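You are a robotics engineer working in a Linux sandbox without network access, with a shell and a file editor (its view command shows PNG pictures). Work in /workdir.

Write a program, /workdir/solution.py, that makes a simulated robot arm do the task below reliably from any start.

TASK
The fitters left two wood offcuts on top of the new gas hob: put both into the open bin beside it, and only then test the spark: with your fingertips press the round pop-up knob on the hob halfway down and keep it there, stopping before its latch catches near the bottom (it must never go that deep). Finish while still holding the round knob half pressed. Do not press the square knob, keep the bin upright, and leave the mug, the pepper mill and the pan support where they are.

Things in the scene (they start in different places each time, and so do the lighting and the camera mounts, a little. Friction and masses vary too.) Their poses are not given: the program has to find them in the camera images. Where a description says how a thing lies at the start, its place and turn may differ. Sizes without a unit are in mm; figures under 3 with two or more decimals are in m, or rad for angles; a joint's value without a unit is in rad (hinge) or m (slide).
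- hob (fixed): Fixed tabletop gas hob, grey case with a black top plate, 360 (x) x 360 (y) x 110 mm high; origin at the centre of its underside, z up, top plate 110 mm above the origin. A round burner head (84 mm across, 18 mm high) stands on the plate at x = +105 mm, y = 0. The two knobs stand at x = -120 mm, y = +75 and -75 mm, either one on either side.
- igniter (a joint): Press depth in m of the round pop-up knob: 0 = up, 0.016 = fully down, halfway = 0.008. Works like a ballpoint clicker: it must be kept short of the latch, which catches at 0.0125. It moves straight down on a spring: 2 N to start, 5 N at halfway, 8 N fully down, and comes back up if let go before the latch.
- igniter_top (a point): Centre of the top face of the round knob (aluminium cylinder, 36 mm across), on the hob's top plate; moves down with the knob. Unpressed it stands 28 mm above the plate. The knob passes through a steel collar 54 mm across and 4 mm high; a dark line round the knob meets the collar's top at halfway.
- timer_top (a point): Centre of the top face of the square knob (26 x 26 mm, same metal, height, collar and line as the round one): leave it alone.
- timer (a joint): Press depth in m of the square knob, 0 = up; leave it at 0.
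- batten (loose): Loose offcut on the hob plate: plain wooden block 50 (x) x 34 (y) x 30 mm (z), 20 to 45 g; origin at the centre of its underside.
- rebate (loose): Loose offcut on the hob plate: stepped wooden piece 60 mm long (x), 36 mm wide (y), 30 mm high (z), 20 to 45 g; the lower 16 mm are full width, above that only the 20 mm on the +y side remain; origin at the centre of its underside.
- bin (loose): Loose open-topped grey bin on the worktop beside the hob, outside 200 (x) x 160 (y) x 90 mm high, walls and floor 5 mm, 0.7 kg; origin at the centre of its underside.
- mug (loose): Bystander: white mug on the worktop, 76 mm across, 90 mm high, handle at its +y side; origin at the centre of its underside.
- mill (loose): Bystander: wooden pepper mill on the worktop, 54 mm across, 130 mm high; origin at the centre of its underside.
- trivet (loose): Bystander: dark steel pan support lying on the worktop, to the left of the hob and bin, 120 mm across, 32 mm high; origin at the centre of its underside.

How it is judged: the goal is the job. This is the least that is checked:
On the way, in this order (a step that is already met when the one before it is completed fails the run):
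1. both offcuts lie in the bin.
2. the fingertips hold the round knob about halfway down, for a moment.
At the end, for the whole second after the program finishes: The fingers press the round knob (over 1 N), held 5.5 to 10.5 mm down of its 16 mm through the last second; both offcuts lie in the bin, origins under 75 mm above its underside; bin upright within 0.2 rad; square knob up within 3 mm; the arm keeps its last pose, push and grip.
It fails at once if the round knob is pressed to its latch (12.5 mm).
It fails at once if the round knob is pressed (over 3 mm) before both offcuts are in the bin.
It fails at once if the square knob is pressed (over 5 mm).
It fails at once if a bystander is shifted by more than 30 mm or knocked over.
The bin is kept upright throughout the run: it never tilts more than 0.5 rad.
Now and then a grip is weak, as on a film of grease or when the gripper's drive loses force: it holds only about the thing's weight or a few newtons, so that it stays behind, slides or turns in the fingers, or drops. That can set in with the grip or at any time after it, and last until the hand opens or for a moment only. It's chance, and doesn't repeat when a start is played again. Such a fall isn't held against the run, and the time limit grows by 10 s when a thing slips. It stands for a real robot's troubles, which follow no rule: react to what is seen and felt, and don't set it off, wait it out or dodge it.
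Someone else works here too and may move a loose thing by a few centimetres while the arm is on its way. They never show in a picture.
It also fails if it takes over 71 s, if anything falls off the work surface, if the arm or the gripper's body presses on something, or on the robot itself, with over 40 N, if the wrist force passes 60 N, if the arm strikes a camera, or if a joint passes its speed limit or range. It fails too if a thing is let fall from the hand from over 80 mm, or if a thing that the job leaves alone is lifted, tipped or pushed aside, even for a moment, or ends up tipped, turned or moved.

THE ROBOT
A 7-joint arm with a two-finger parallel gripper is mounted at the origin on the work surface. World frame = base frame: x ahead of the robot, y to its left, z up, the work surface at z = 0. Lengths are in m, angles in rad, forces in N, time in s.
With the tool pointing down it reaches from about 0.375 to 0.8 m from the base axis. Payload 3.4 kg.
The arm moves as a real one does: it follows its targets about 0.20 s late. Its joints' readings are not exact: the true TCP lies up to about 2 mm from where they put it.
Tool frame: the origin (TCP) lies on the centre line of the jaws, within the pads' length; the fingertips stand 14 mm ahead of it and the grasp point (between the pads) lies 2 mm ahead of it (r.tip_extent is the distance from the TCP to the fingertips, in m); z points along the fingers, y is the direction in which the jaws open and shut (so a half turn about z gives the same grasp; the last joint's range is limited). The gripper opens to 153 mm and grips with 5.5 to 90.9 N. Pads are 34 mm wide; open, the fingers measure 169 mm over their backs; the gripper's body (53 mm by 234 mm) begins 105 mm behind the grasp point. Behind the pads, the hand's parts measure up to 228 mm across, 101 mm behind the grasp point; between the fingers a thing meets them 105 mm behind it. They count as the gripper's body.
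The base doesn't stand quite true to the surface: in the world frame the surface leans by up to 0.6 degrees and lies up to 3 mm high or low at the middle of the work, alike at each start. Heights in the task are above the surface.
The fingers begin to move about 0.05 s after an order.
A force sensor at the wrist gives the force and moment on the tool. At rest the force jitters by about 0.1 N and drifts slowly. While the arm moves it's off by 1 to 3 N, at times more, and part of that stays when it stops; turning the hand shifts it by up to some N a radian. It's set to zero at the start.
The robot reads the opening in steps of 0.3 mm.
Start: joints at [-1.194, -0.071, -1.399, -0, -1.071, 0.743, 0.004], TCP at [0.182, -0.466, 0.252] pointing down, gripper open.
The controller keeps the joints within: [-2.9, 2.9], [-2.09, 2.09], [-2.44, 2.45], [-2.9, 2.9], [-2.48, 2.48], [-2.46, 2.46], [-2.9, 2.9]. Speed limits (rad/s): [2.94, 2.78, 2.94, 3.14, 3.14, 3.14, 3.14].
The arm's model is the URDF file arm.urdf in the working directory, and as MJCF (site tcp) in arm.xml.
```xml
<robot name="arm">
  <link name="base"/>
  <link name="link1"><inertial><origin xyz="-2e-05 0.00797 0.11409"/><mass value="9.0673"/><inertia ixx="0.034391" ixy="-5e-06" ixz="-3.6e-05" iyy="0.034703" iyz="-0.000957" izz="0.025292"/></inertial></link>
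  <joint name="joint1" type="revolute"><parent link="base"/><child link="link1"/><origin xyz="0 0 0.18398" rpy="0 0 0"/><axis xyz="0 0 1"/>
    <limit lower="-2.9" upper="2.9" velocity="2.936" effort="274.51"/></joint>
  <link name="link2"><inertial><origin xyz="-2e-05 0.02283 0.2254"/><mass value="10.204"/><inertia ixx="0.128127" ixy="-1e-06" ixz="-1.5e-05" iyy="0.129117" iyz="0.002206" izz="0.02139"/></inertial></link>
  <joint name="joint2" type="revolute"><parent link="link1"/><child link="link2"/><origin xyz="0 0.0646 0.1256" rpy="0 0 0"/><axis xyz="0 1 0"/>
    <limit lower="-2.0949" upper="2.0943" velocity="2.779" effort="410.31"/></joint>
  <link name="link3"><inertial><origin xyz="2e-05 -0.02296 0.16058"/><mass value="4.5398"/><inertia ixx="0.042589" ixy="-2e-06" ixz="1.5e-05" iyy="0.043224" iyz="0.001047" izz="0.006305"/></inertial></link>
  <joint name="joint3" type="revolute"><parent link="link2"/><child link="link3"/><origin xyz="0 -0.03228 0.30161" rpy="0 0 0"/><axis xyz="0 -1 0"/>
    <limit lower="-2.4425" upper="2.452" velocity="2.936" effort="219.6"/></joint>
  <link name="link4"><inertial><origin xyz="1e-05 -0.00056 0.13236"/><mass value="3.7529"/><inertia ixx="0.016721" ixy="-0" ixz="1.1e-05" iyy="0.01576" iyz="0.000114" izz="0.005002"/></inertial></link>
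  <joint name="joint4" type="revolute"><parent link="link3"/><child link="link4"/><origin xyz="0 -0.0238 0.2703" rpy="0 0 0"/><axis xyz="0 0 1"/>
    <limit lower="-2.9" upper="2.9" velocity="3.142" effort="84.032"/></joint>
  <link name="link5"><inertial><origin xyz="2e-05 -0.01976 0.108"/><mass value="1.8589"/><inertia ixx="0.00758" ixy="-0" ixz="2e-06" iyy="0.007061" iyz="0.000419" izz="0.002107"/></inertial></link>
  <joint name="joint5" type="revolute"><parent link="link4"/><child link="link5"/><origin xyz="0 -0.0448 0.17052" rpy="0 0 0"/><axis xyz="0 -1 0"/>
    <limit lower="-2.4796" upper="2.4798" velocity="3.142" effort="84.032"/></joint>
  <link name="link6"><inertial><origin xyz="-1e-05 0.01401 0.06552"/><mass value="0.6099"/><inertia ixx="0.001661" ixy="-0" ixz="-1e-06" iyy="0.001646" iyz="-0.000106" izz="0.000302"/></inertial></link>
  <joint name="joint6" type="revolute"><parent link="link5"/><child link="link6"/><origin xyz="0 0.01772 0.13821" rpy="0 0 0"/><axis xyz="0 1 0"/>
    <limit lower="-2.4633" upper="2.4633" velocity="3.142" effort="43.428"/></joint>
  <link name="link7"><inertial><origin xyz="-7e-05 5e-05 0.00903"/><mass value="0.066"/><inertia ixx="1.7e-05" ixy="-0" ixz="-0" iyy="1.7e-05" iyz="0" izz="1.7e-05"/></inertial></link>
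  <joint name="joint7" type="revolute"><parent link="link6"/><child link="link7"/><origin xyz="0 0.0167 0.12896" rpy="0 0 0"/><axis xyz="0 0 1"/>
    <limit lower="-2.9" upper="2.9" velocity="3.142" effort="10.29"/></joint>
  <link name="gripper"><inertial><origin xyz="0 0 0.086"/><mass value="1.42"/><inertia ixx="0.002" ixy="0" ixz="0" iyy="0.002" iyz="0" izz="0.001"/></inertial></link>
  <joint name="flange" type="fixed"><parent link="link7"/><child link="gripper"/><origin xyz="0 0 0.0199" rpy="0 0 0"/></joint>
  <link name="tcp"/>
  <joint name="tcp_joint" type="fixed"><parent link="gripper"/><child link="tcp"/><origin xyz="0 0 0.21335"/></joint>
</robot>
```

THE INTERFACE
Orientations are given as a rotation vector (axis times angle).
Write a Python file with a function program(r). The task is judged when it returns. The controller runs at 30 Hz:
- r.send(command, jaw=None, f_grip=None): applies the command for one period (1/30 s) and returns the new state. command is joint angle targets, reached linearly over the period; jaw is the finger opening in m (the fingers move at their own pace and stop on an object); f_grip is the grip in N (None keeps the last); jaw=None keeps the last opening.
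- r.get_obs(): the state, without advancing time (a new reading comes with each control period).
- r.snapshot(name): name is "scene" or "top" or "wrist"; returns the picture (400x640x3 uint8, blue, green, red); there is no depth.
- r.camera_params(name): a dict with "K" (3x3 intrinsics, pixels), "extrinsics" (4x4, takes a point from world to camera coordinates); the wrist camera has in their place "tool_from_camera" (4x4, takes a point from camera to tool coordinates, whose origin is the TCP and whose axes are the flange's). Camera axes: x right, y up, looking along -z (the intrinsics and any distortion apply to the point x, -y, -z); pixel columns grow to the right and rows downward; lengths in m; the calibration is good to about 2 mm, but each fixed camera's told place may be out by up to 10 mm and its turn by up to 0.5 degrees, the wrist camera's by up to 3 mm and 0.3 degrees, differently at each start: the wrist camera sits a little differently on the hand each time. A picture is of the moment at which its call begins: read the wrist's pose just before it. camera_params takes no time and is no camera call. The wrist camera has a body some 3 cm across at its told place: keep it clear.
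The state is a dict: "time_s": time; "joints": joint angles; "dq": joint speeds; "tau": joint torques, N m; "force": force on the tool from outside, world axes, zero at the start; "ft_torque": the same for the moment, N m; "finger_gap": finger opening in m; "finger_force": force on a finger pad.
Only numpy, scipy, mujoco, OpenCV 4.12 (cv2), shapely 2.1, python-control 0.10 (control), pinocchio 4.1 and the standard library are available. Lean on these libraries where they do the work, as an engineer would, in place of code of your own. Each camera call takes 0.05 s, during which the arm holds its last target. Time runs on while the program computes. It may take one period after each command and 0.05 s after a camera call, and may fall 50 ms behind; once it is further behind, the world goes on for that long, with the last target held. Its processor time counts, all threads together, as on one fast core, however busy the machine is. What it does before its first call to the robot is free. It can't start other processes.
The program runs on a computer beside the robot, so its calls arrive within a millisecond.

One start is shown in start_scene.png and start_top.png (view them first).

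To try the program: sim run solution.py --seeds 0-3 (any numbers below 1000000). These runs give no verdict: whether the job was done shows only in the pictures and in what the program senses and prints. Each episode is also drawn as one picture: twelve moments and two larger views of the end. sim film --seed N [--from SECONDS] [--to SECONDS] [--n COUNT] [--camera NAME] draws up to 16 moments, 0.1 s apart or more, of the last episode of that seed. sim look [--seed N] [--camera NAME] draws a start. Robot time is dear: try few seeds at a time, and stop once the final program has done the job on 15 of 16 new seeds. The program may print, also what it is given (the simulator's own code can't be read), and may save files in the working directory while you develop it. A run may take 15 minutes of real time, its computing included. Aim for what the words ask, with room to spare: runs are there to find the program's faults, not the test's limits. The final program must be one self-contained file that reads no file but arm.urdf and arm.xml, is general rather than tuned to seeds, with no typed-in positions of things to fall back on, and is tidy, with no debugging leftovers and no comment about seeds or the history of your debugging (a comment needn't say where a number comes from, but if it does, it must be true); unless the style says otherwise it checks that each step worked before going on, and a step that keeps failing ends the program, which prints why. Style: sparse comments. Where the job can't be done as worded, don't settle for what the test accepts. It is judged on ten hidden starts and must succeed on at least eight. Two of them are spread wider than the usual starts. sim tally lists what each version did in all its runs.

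```bash
cd /workdir; ls -la; cat arm.xml; sim --help; nproc
```

View /workdir/start_scene.png

View /workdir/start_top.png

```text
total 652
drwxr-xr-x  3 agent agent   4096 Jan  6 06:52 .
drwxr-xr-x 23 root  root    4096 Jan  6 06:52 ..
-rw-r--r--  1 agent agent   3488 Jan  1  1970 arm.urdf
-rw-r--r--  1 agent agent   2423 Jan  1  1970 arm.xml
drwxr-xr-x  2 agent agent   4096 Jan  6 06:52 pics
-rw-r--r--  1 agent agent 339111 Jan  1  1970 start_scene.png
-rw-r--r--  1 agent agent 304898 Jan  1  1970 start_top.png
<mujoco model="arm">
  <compiler angle="radian" eulerseq="XYZ"/>
  <worldbody>
    <body name="link1" pos="0 0 0.18398" euler="0 0 0">
      <joint name="joint1" axis="0 0 1" range="-2.9 2.9" armature="11.5"/>
      <inertial pos="-2e-05 0.00797 0.11409" mass="9.0673" fullinertia="0.034391 0.034703 0.025292 -5e-06 -3.6e-05 -0.000957"/>
      <body name="link2" pos="0 0.0646 0.1256" euler="0 0 0">
        <joint name="joint2" axis="0 1 0" range="-2.0949 2.0943" armature="19.7"/>
        <inertial pos="-2e-05 0.02283 0.2254" mass="10.204" fullinertia="0.128127 0.129117 0.02139 -1e-06 -1.5e-05 0.002206"/>
        <body name="link3" pos="0 -0.03228 0.30161" euler="0 0 0">
          <joint name="joint3" axis="0 -1 0" range="-2.4425 2.452" armature="10.8"/>
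          <inertial pos="2e-05 -0.02296 0.16058" mass="4.5398" fullinertia="0.042589 0.043224 0.006305 -2e-06 1.5e-05 0.001047"/>
          <body name="link4" pos="0 -0.0238 0.2703" euler="0 0 0">
            <joint name="joint4" axis="0 0 1" range="-2.9 2.9" armature="1.33"/>
            <inertial pos="1e-05 -0.00056 0.13236" mass="3.7529" fullinertia="0.016721 0.01576 0.005002 -0 1.1e-05 0.000114"/>
            <body name="link5" pos="0 -0.0448 0.17052" euler="0 0 0">
              <joint name="joint5" axis="0 -1 0" range="-2.4796 2.4798" armature="0.683"/>
              <inertial pos="2e-05 -0.01976 0.108" mass="1.8589" fullinertia="0.00758 0.007061 0.002107 -0 2e-06 0.000419"/>
              <body name="link6" pos="0 0.01772 0.13821" euler="0 0 0">
                <joint name="joint6" axis="0 1 0" range="-2.4633 2.4633" armature="0.244"/>
                <inertial pos="-1e-05 0.01401 0.06552" mass="0.6099" fullinertia="0.001661 0.001646 0.000302 -0 -1e-06 -0.000106"/>
                <body name="link7" pos="0 0.0167 0.12896" euler="0 0 0">
                  <joint name="joint7" axis="0 0 1" range="-2.9 2.9" armature="0.0309"/>
                  <inertial pos="-7e-05 5e-05 0.00903" mass="0.066" fullinertia="1.7e-05 1.7e-05 1.7e-05 -0 -0 0"/>
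                  <body name="gripper" pos="0 0 0.0199" euler="0 0 0">
                    <inertial pos="0 0 0.086" mass="1.42" diaginertia="0.002 0.002 0.001"/>
                    <site name="tcp" pos="0 0 0.21335"/>
                  </body>
                </body>
              </body>
            </body>
          </body>
        </body>
      </body>
    </body>
  </worldbody>
</mujoco>usage: sim [-h] {run,look,film,tally} ...

positional arguments:
  {run,look,film,tally}

options:
  -h, --help            show this help message and exit
4
```

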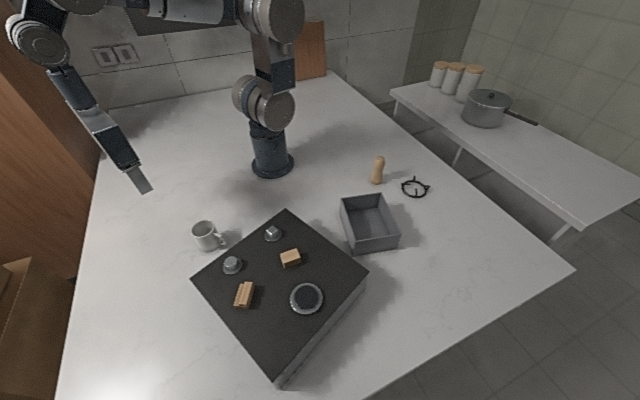

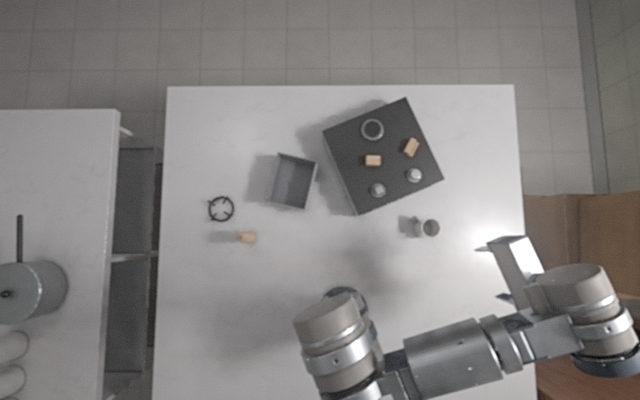

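```bash
cd /workdir; for c in run look film tally; do sim $c --help; done; ls pics; cat > probe.py <<'E'
import numpy as np, cv2
def program(r):
    np.set_printoptions(precision=4, suppress=True)
    print(r.get_obs()); print([a for a in dir(r) if not a.startswith('_')], r.tip_extent)
    for n in ("scene","top","wrist"):
        print(n, r.camera_params(n)); cv2.imwrite(f"p_{n}.png", r.snapshot(n))
E
sim run probe.py --seeds 0
```

```text
usage: sim run [-h] [--seeds SEEDS] [--film] program

positional arguments:
  program

options:
  -h, --help     show this help message and exit
  --seeds SEEDS
  --film
usage: sim look [-h] [--seed SEED] [--camera CAMERA]

options:
  -h, --help       show this help message and exit
  --seed SEED
  --camera CAMERA
usage: sim film [-h] [--seed SEED] [--from START] [--to STOP] [--n N]
                [--camera CAMERA]

options:
  -h, --help       show this help message and exit
  --seed SEED
  --from START
  --to STOP
  --n N
  --camera CAMERA
usage: sim tally [-h] [program]

positional arguments:
  program

options:
  -h, --help  show this help message and exit
seed 0: ran (1.45 s)
  peaks (forces smoothed over 0.04 s; joint_speed as a share of its limit): {'wrist_N': 0.03, 'joint_speed': 0.0}
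  printed:
    {'time_s': 0.0, 'joints': array([-1.1943, -0.0705, -1.3995,  0.0001, -1.0712,  0.7427,  0.0037]), 'dq': array([-0.0023, -0.001 , -0.0017, -0.0002,  0.0011,  0.004 ,  0.0003]), 'tau': array([  0.2229, -37.3937,  41.2807,  -1.3557,   3.2363,   0.0292,
             0.0072]), 'force': array([0., 0., 0.]), 'ft_torque': array([-0.0034, -0.0022, -0.0051]), 'finger_force': 0.0, 'finger_gap': 0.152874}
    ['Unreachable', 'camera_params', 'get_obs', 'send', 'snapshot', 'tip_extent'] 0.014
    scene {'K': array([[265.7901,   0.    , 324.0438],
           [  0.    , 265.7901, 199.5221],
           [  0.    ,   0.    ,   1.    ]]), 'extrinsics': array([[ 0.4297,  0.903 ,  0.0019, -0.245 ],
           [-0.6493,  0.3075,  0.6956,  0.1667],
           [ 0.6275, -0.3001,  0.7185, -1.2796],
           [ 0.    ,  0.    ,  0.    ,  1.    ]])}
    top {'K': array([[306.6935,   0.    , 320.9309],
           [  0.    , 306.6935, 202.4967],
           [  0.    ,   0.    ,   1.    ]]), 'extrinsics': array([[ 0.0082, -1.    ,  0.0025,  0.0788],
           [ 0.9963,  0.0084,  0.0851, -0.4255],
           [-0.0851,  0.0018,  0.9964, -1.2272],
           [ 0.    ,  0.    ,  0.    ,  1.    ]])}
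    wrist {'K': array([[428.9305,   0.    , 315.607 ],
           [  0.    , 428.9305, 205.761 ],
           [  0.    ,   0.    ,   1.    ]]), 'tool_from_camera': array([[ 0.0007, -0.9703, -0.242 , -0.0777],
           [-1.    , -0.0005, -0.0008, -0.0237],
           [ 0.0007,  0.242 , -0.9703, -0.1929],
           [ 0.    ,  0.    ,  0.    ,  1.    ]])}
1 run
```

```bash
cd /workdir; for s in 1 2 3 4 5 6; do sim look --seed $s --camera top; done; ls pics
```

View /workdir/p_wrist.png

```text
picture: /workdir/pics/look_1.png
picture: /workdir/pics/look_2.png
picture: /workdir/pics/look_3.png
picture: /workdir/pics/look_4.png
picture: /workdir/pics/look_5.png
picture: /workdir/pics/look_6.png
look_1.png
look_2.png
look_3.png
look_4.png
look_5.png
look_6.png
```

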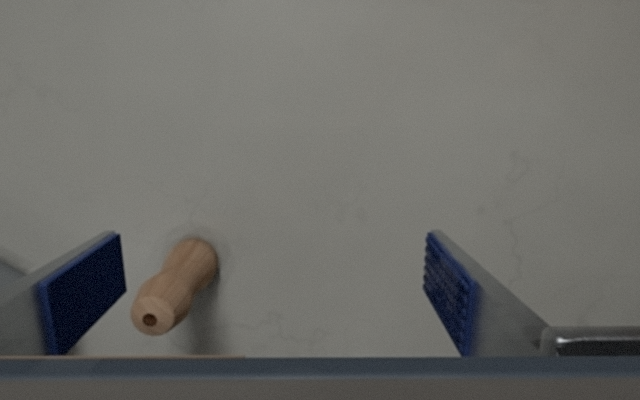

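```bash
cd /workdir; for s in 7 8 9 10 11 12; do sim look --seed $s --camera top >/dev/null; done; python3 -c "
import cv2,numpy as np
im=[cv2.imread(f'pics/look_{i}.png') for i in range(1,13)];print(im[0].shape)
cv2.imwrite('m.png',np.vstack([np.hstack(im[i:i+3]) for i in range(0,12,3)]))"
```

View /workdir/m.png

```text
(400, 640, 3)
```

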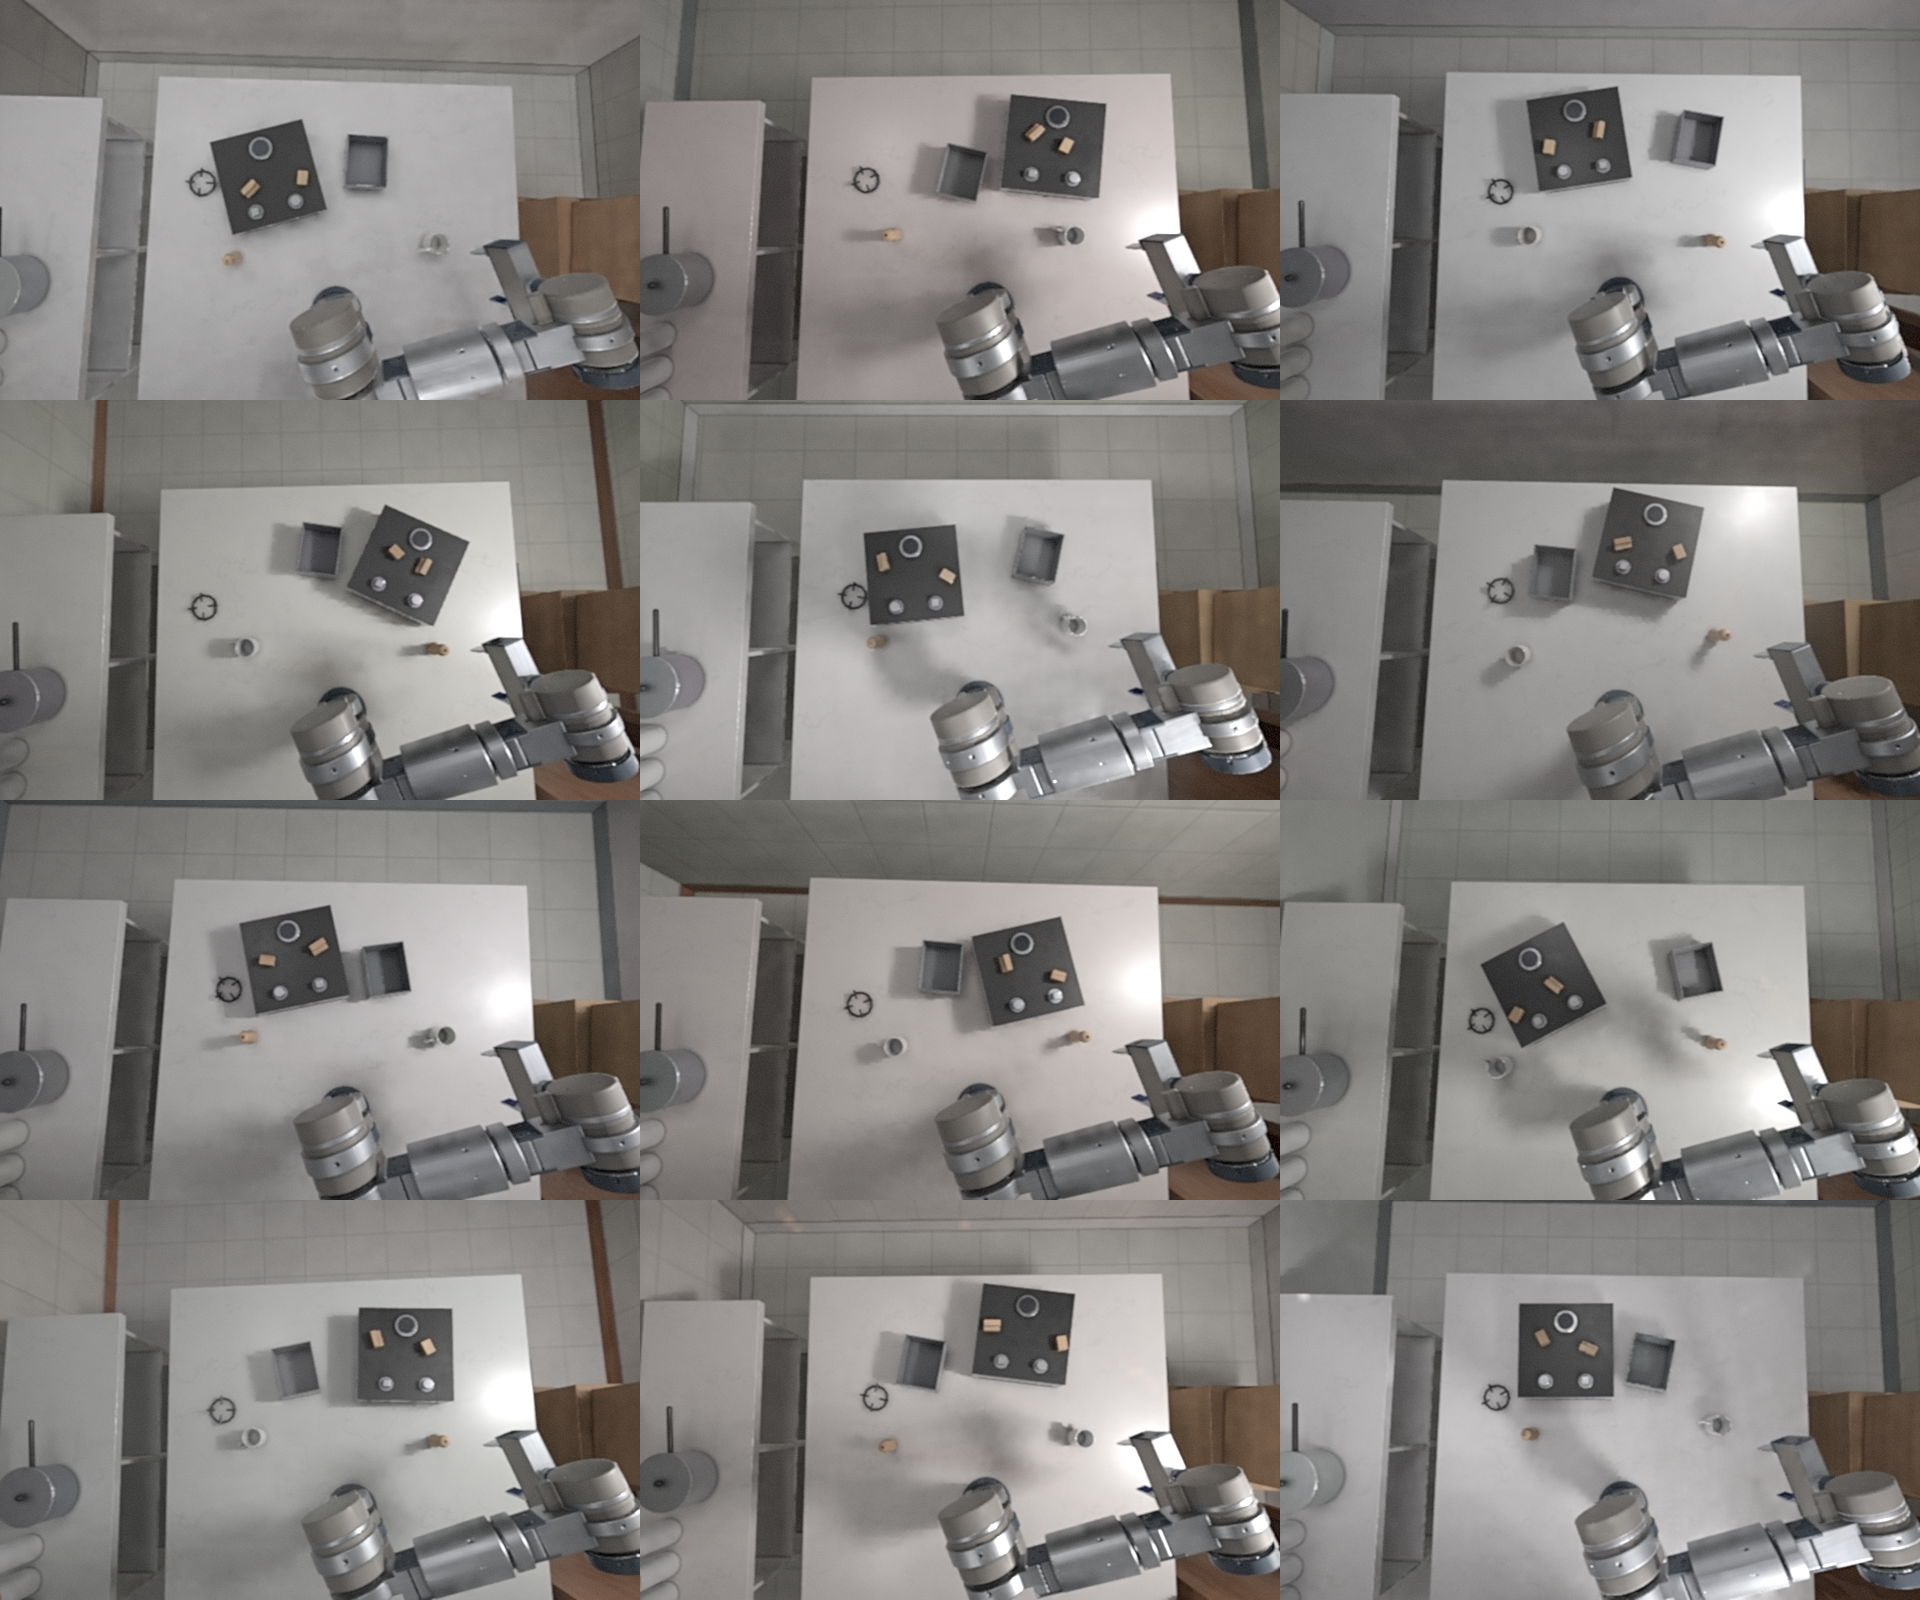

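```bash
cd /workdir; mkdir -p data; cat > core.py <<'E'
import cv2
import mujoco
import numpy as np
from scipy.optimize import least_squares, minimize
import shapely
from shapely.geometry import Point, Polygon, LineString

cv2.setNumThreads(1)
DT = 1 / 30
POSTURE = np.array([0, 0, -1.4, 0, -1.0, 0.75, 0])
JOINT_RANGE = np.array([2.9, 2.09, 2.44, 2.9, 2.48, 2.46, 2.9]) - 0.05

def wrap(a, period=2 * np.pi):
    return (a + period / 2) % period - period / 2

def rot(a):
    c, s = np.cos(a), np.sin(a)
    return np.array([[c, -s], [s, c]])

def down(yaw):
    c, s = np.cos(yaw), np.sin(yaw)
    return np.array([[-c, -s, 0], [-s, c, 0], [0, 0, -1.0]])

class Arm:
    def __init__(self, r):
        self.model = mujoco.MjModel.from_xml_path("arm.xml")
        self.data = mujoco.MjData(self.model)
        self.r = r
        self.obs = r.get_obs()
        self.q = np.array(self.obs["joints"])
        self.pos, R = self.fk(self.q)
        self.yaw = np.arctan2(-R[1, 0], -R[0, 0])
    def fk(self, q):
        self.data.qpos[:] = q
        mujoco.mj_kinematics(self.model, self.data)
        return self.data.site_xpos[0].copy(), self.data.site_xmat[0].reshape(3, 3).copy()
    def ik(self, pos, yaw, q):
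        J = np.zeros((6, 7))
        for i in range(30):
            p, R = self.fk(q)
            err = np.r_[pos - p, cv2.Rodrigues(down(yaw) @ R.T)[0].ravel()]
            if i and np.abs(err).max() < 2e-5:
                return q
            mujoco.mj_comPos(self.model, self.data)
            mujoco.mj_jacSite(self.model, self.data, J[:3], J[3:], 0)
            Jp = J.T @ np.linalg.inv(J @ J.T + 1e-5 * np.eye(6))
            q = q + Jp @ err
        raise RuntimeError("ik")
    def send(self, jaw=None, grip=None):
        self.obs = self.r.send(self.q, jaw=jaw, f_grip=grip)
    def move(self, pos, yaw, T):
        p0, y0 = self.pos, self.yaw
        r0, a0 = np.hypot(*p0[:2]), np.arctan2(p0[1], p0[0])
        r1, a1 = np.hypot(*pos[:2]), np.arctan2(pos[1], pos[0])
        n = int(T / DT)
        for i in range(1, n + 1):
            t = i / n; s = t**3 * (10 - 15 * t + 6 * t * t)
            rr, a = r0 + s * (r1 - r0), a0 + s * (a1 - a0)
            self.pos = np.array([rr * np.cos(a), rr * np.sin(a), p0[2] + s * (pos[2] - p0[2])]); self.yaw = y0 + s * (yaw - y0)
            self.q = self.ik(self.pos, self.yaw, self.q); self.send(); self.log()
    def wait(self, T, **k):
        for _ in range(int(T / DT)): self.send(**k); self.log()
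    def log(self):
        LOG.append(np.r_[self.obs['time_s'], self.pos, self.fk(self.obs['joints'])[0], self.obs['force'], self.obs['finger_gap'], self.obs['finger_force'], self.obs['joints']])
    def view(self, name):
        cp = self.r.camera_params(name)
        if name == "wrist":
            T = np.eye(4)
            T[:3, 3], T[:3, :3] = self.fk(self.r.get_obs()["joints"])
            E = np.linalg.inv(T @ cp["tool_from_camera"])
        else:
            E = cp["extrinsics"]
        return View(self.r.snapshot(name), cp["K"], E)
LOG = []

class View:
    def __init__(self, image, K, extrinsics):
        self.image = image; self.K = K; self.E = extrinsics
        self.P = K @ np.diag([1, -1, -1]) @ extrinsics[:3]
        self.eye = np.linalg.inv(extrinsics)[:3, 3]
    def project(self, pts):
        h = pts @ self.P[:, :3].T + self.P[:, 3]
        return h[..., :2] / h[..., 2:]
    def plane(self, z):
        return np.c_[self.P[:, :2], self.P[:, 2] * z + self.P[:, 3]]
    def ortho(self, z, corner, size, step, image=None):
        A = np.array([[step, 0, corner[0]], [0, step, corner[1]], [0, 0, 1]])
        return cv2.warpPerspective(self.image if image is None else image, self.plane(z) @ A, size, flags=cv2.INTER_LINEAR | cv2.WARP_INVERSE_MAP, borderMode=cv2.BORDER_REPLICATE)

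def search_rect(view, z, size, signed, corner=(0.15,-0.7), shape=(170, 280), step=0.005):
    g = np.log(cv2.cvtColor(view.ortho(z, corner, shape, step), cv2.COLOR_BGR2GRAY).astype(np.float32) + 10)
    best = (-1e9,)
    c = (np.array(shape) - 1) / 2
    for yaw in np.radians(np.arange(-90, 90, 3) if size[0]!=size[1] else np.arange(-45,45,3)):
        n = 330
        A = np.c_[rot(yaw), c - rot(yaw) @ [(n-1)/2, (n-1)/2]]
        im = cv2.warpAffine(g, A, (n, n), flags=cv2.INTER_LINEAR | cv2.WARP_INVERSE_MAP, borderMode=cv2.BORDER_REPLICATE)
        a, b = (int(round(s / 2 / step)) for s in size)
        gx = cv2.Sobel(im, -1, 1, 0) / 8; gy = cv2.Sobel(im, -1, 0, 1) / 8
        gx = cv2.blur(np.clip(gx, -.15, .15), (1, 2*b-3)); gy = cv2.blur(np.clip(gy, -.15, .15), (2*a-3, 1))
        s = np.array([np.roll(gx, -a, 1), -np.roll(gx, a, 1), np.roll(gy, -b, 0), -np.roll(gy, b, 0)])
        s = np.sqrt(np.maximum(s, 0)).sum(0)
        j, i = np.unravel_index(s.argmax(), s.shape)
        if s[j, i] > best[0]:
            best = (s[j, i], *(corner + step * (A @ [i, j, 1])), yaw)
    return best
E
cat > t.py <<'E'
from core import *
import time
K=np.array([[306.7,0,320.9],[0,306.7,202.5],[0,0,1]]);E=np.array([[ 0.0082,-1,0.0025,0.0788],[0.9963,0.0084,0.0851,-0.4255],[-0.0851,0.0018,0.9964,-1.2272],[0,0,0,1]])
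out=[]
for s in range(1,13):
    v=View(cv2.imread(f'pics/look_{s}.png'),K,E); im=v.image.copy()
    for z,sz in((.11,(.36,.36)),(.09,(.2,.16))):
        t=time.time();b=search_rect(v,z,sz,1);print(s,np.round(b,3),time.time()-t)
        p=(np.array([[1,1],[1,-1],[-1,-1],[-1,1]])*sz/2)@rot(b[3]).T+b[1:3]
        cv2.polylines(im,[v.project(np.c_[p,[z]*4]).round().astype(np.int32)],1,(0,0,255))
    out.append(im[50:290,140:560])
cv2.imwrite('m.png',np.vstack([np.hstack(out[i:i+3]) for i in range(0,12,3)]))
E
python3 t.py
```

View /workdir/m.png

```text
1 [1.547 0.519 0.286 0.262] 0.125382661819458
1 [ 1.395  0.59  -0.096 -0.052] 0.25676441192626953
2 [ 1.497  0.643 -0.269 -0.105] 0.1282792091369629
2 [ 1.199  0.543  0.091 -0.262] 0.2117760181427002
3 [1.549 0.664 0.171 0.157] 0.08571934700012207
3 [ 1.177  0.36  -0.772  0.052] 0.1690812110900879
4 [ 1.539  0.569 -0.25  -0.419] 0.09047889709472656
4 [ 1.195  0.631  0.097 -0.157] 0.20894217491149902
5 [1.504 0.527 0.267 0.105] 0.09597659111022949
5 [ 1.162  0.617 -0.214 -0.262] 0.1916341781616211
6 [ 1.458  0.653 -0.094 -0.209] 0.09660768508911133
6 [ 1.177  0.544  0.275 -0.105] 0.18935680389404297
7 [1.542 0.586 0.187 0.209] 0.100921630859375
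7 [ 1.256  0.551 -0.158  0.105] 0.20110797882080078
8 [ 1.447  0.542 -0.169  0.262] 0.12418341636657715
8 [ 1.177  0.349 -0.789  1.518] 0.20459842681884766
9 [1.524 0.486 0.304 0.471] 0.11546730995178223
9 [ 1.067  0.37   0.334 -1.047] 0.21124720573425293
10 [ 1.519  0.61  -0.235  0.   ] 0.08833193778991699
10 [1.242 0.551 0.185 0.209] 0.192413330078125
11 [ 1.538  0.685 -0.153 -0.105] 0.11047720909118652
11 [ 1.39   0.578  0.242 -0.157] 0.2140827178955078
12 [1.549 0.62  0.22  0.   ] 0.1306474208831787
12 [ 1.504  0.583 -0.11  -0.209] 0.24262785911560059
```

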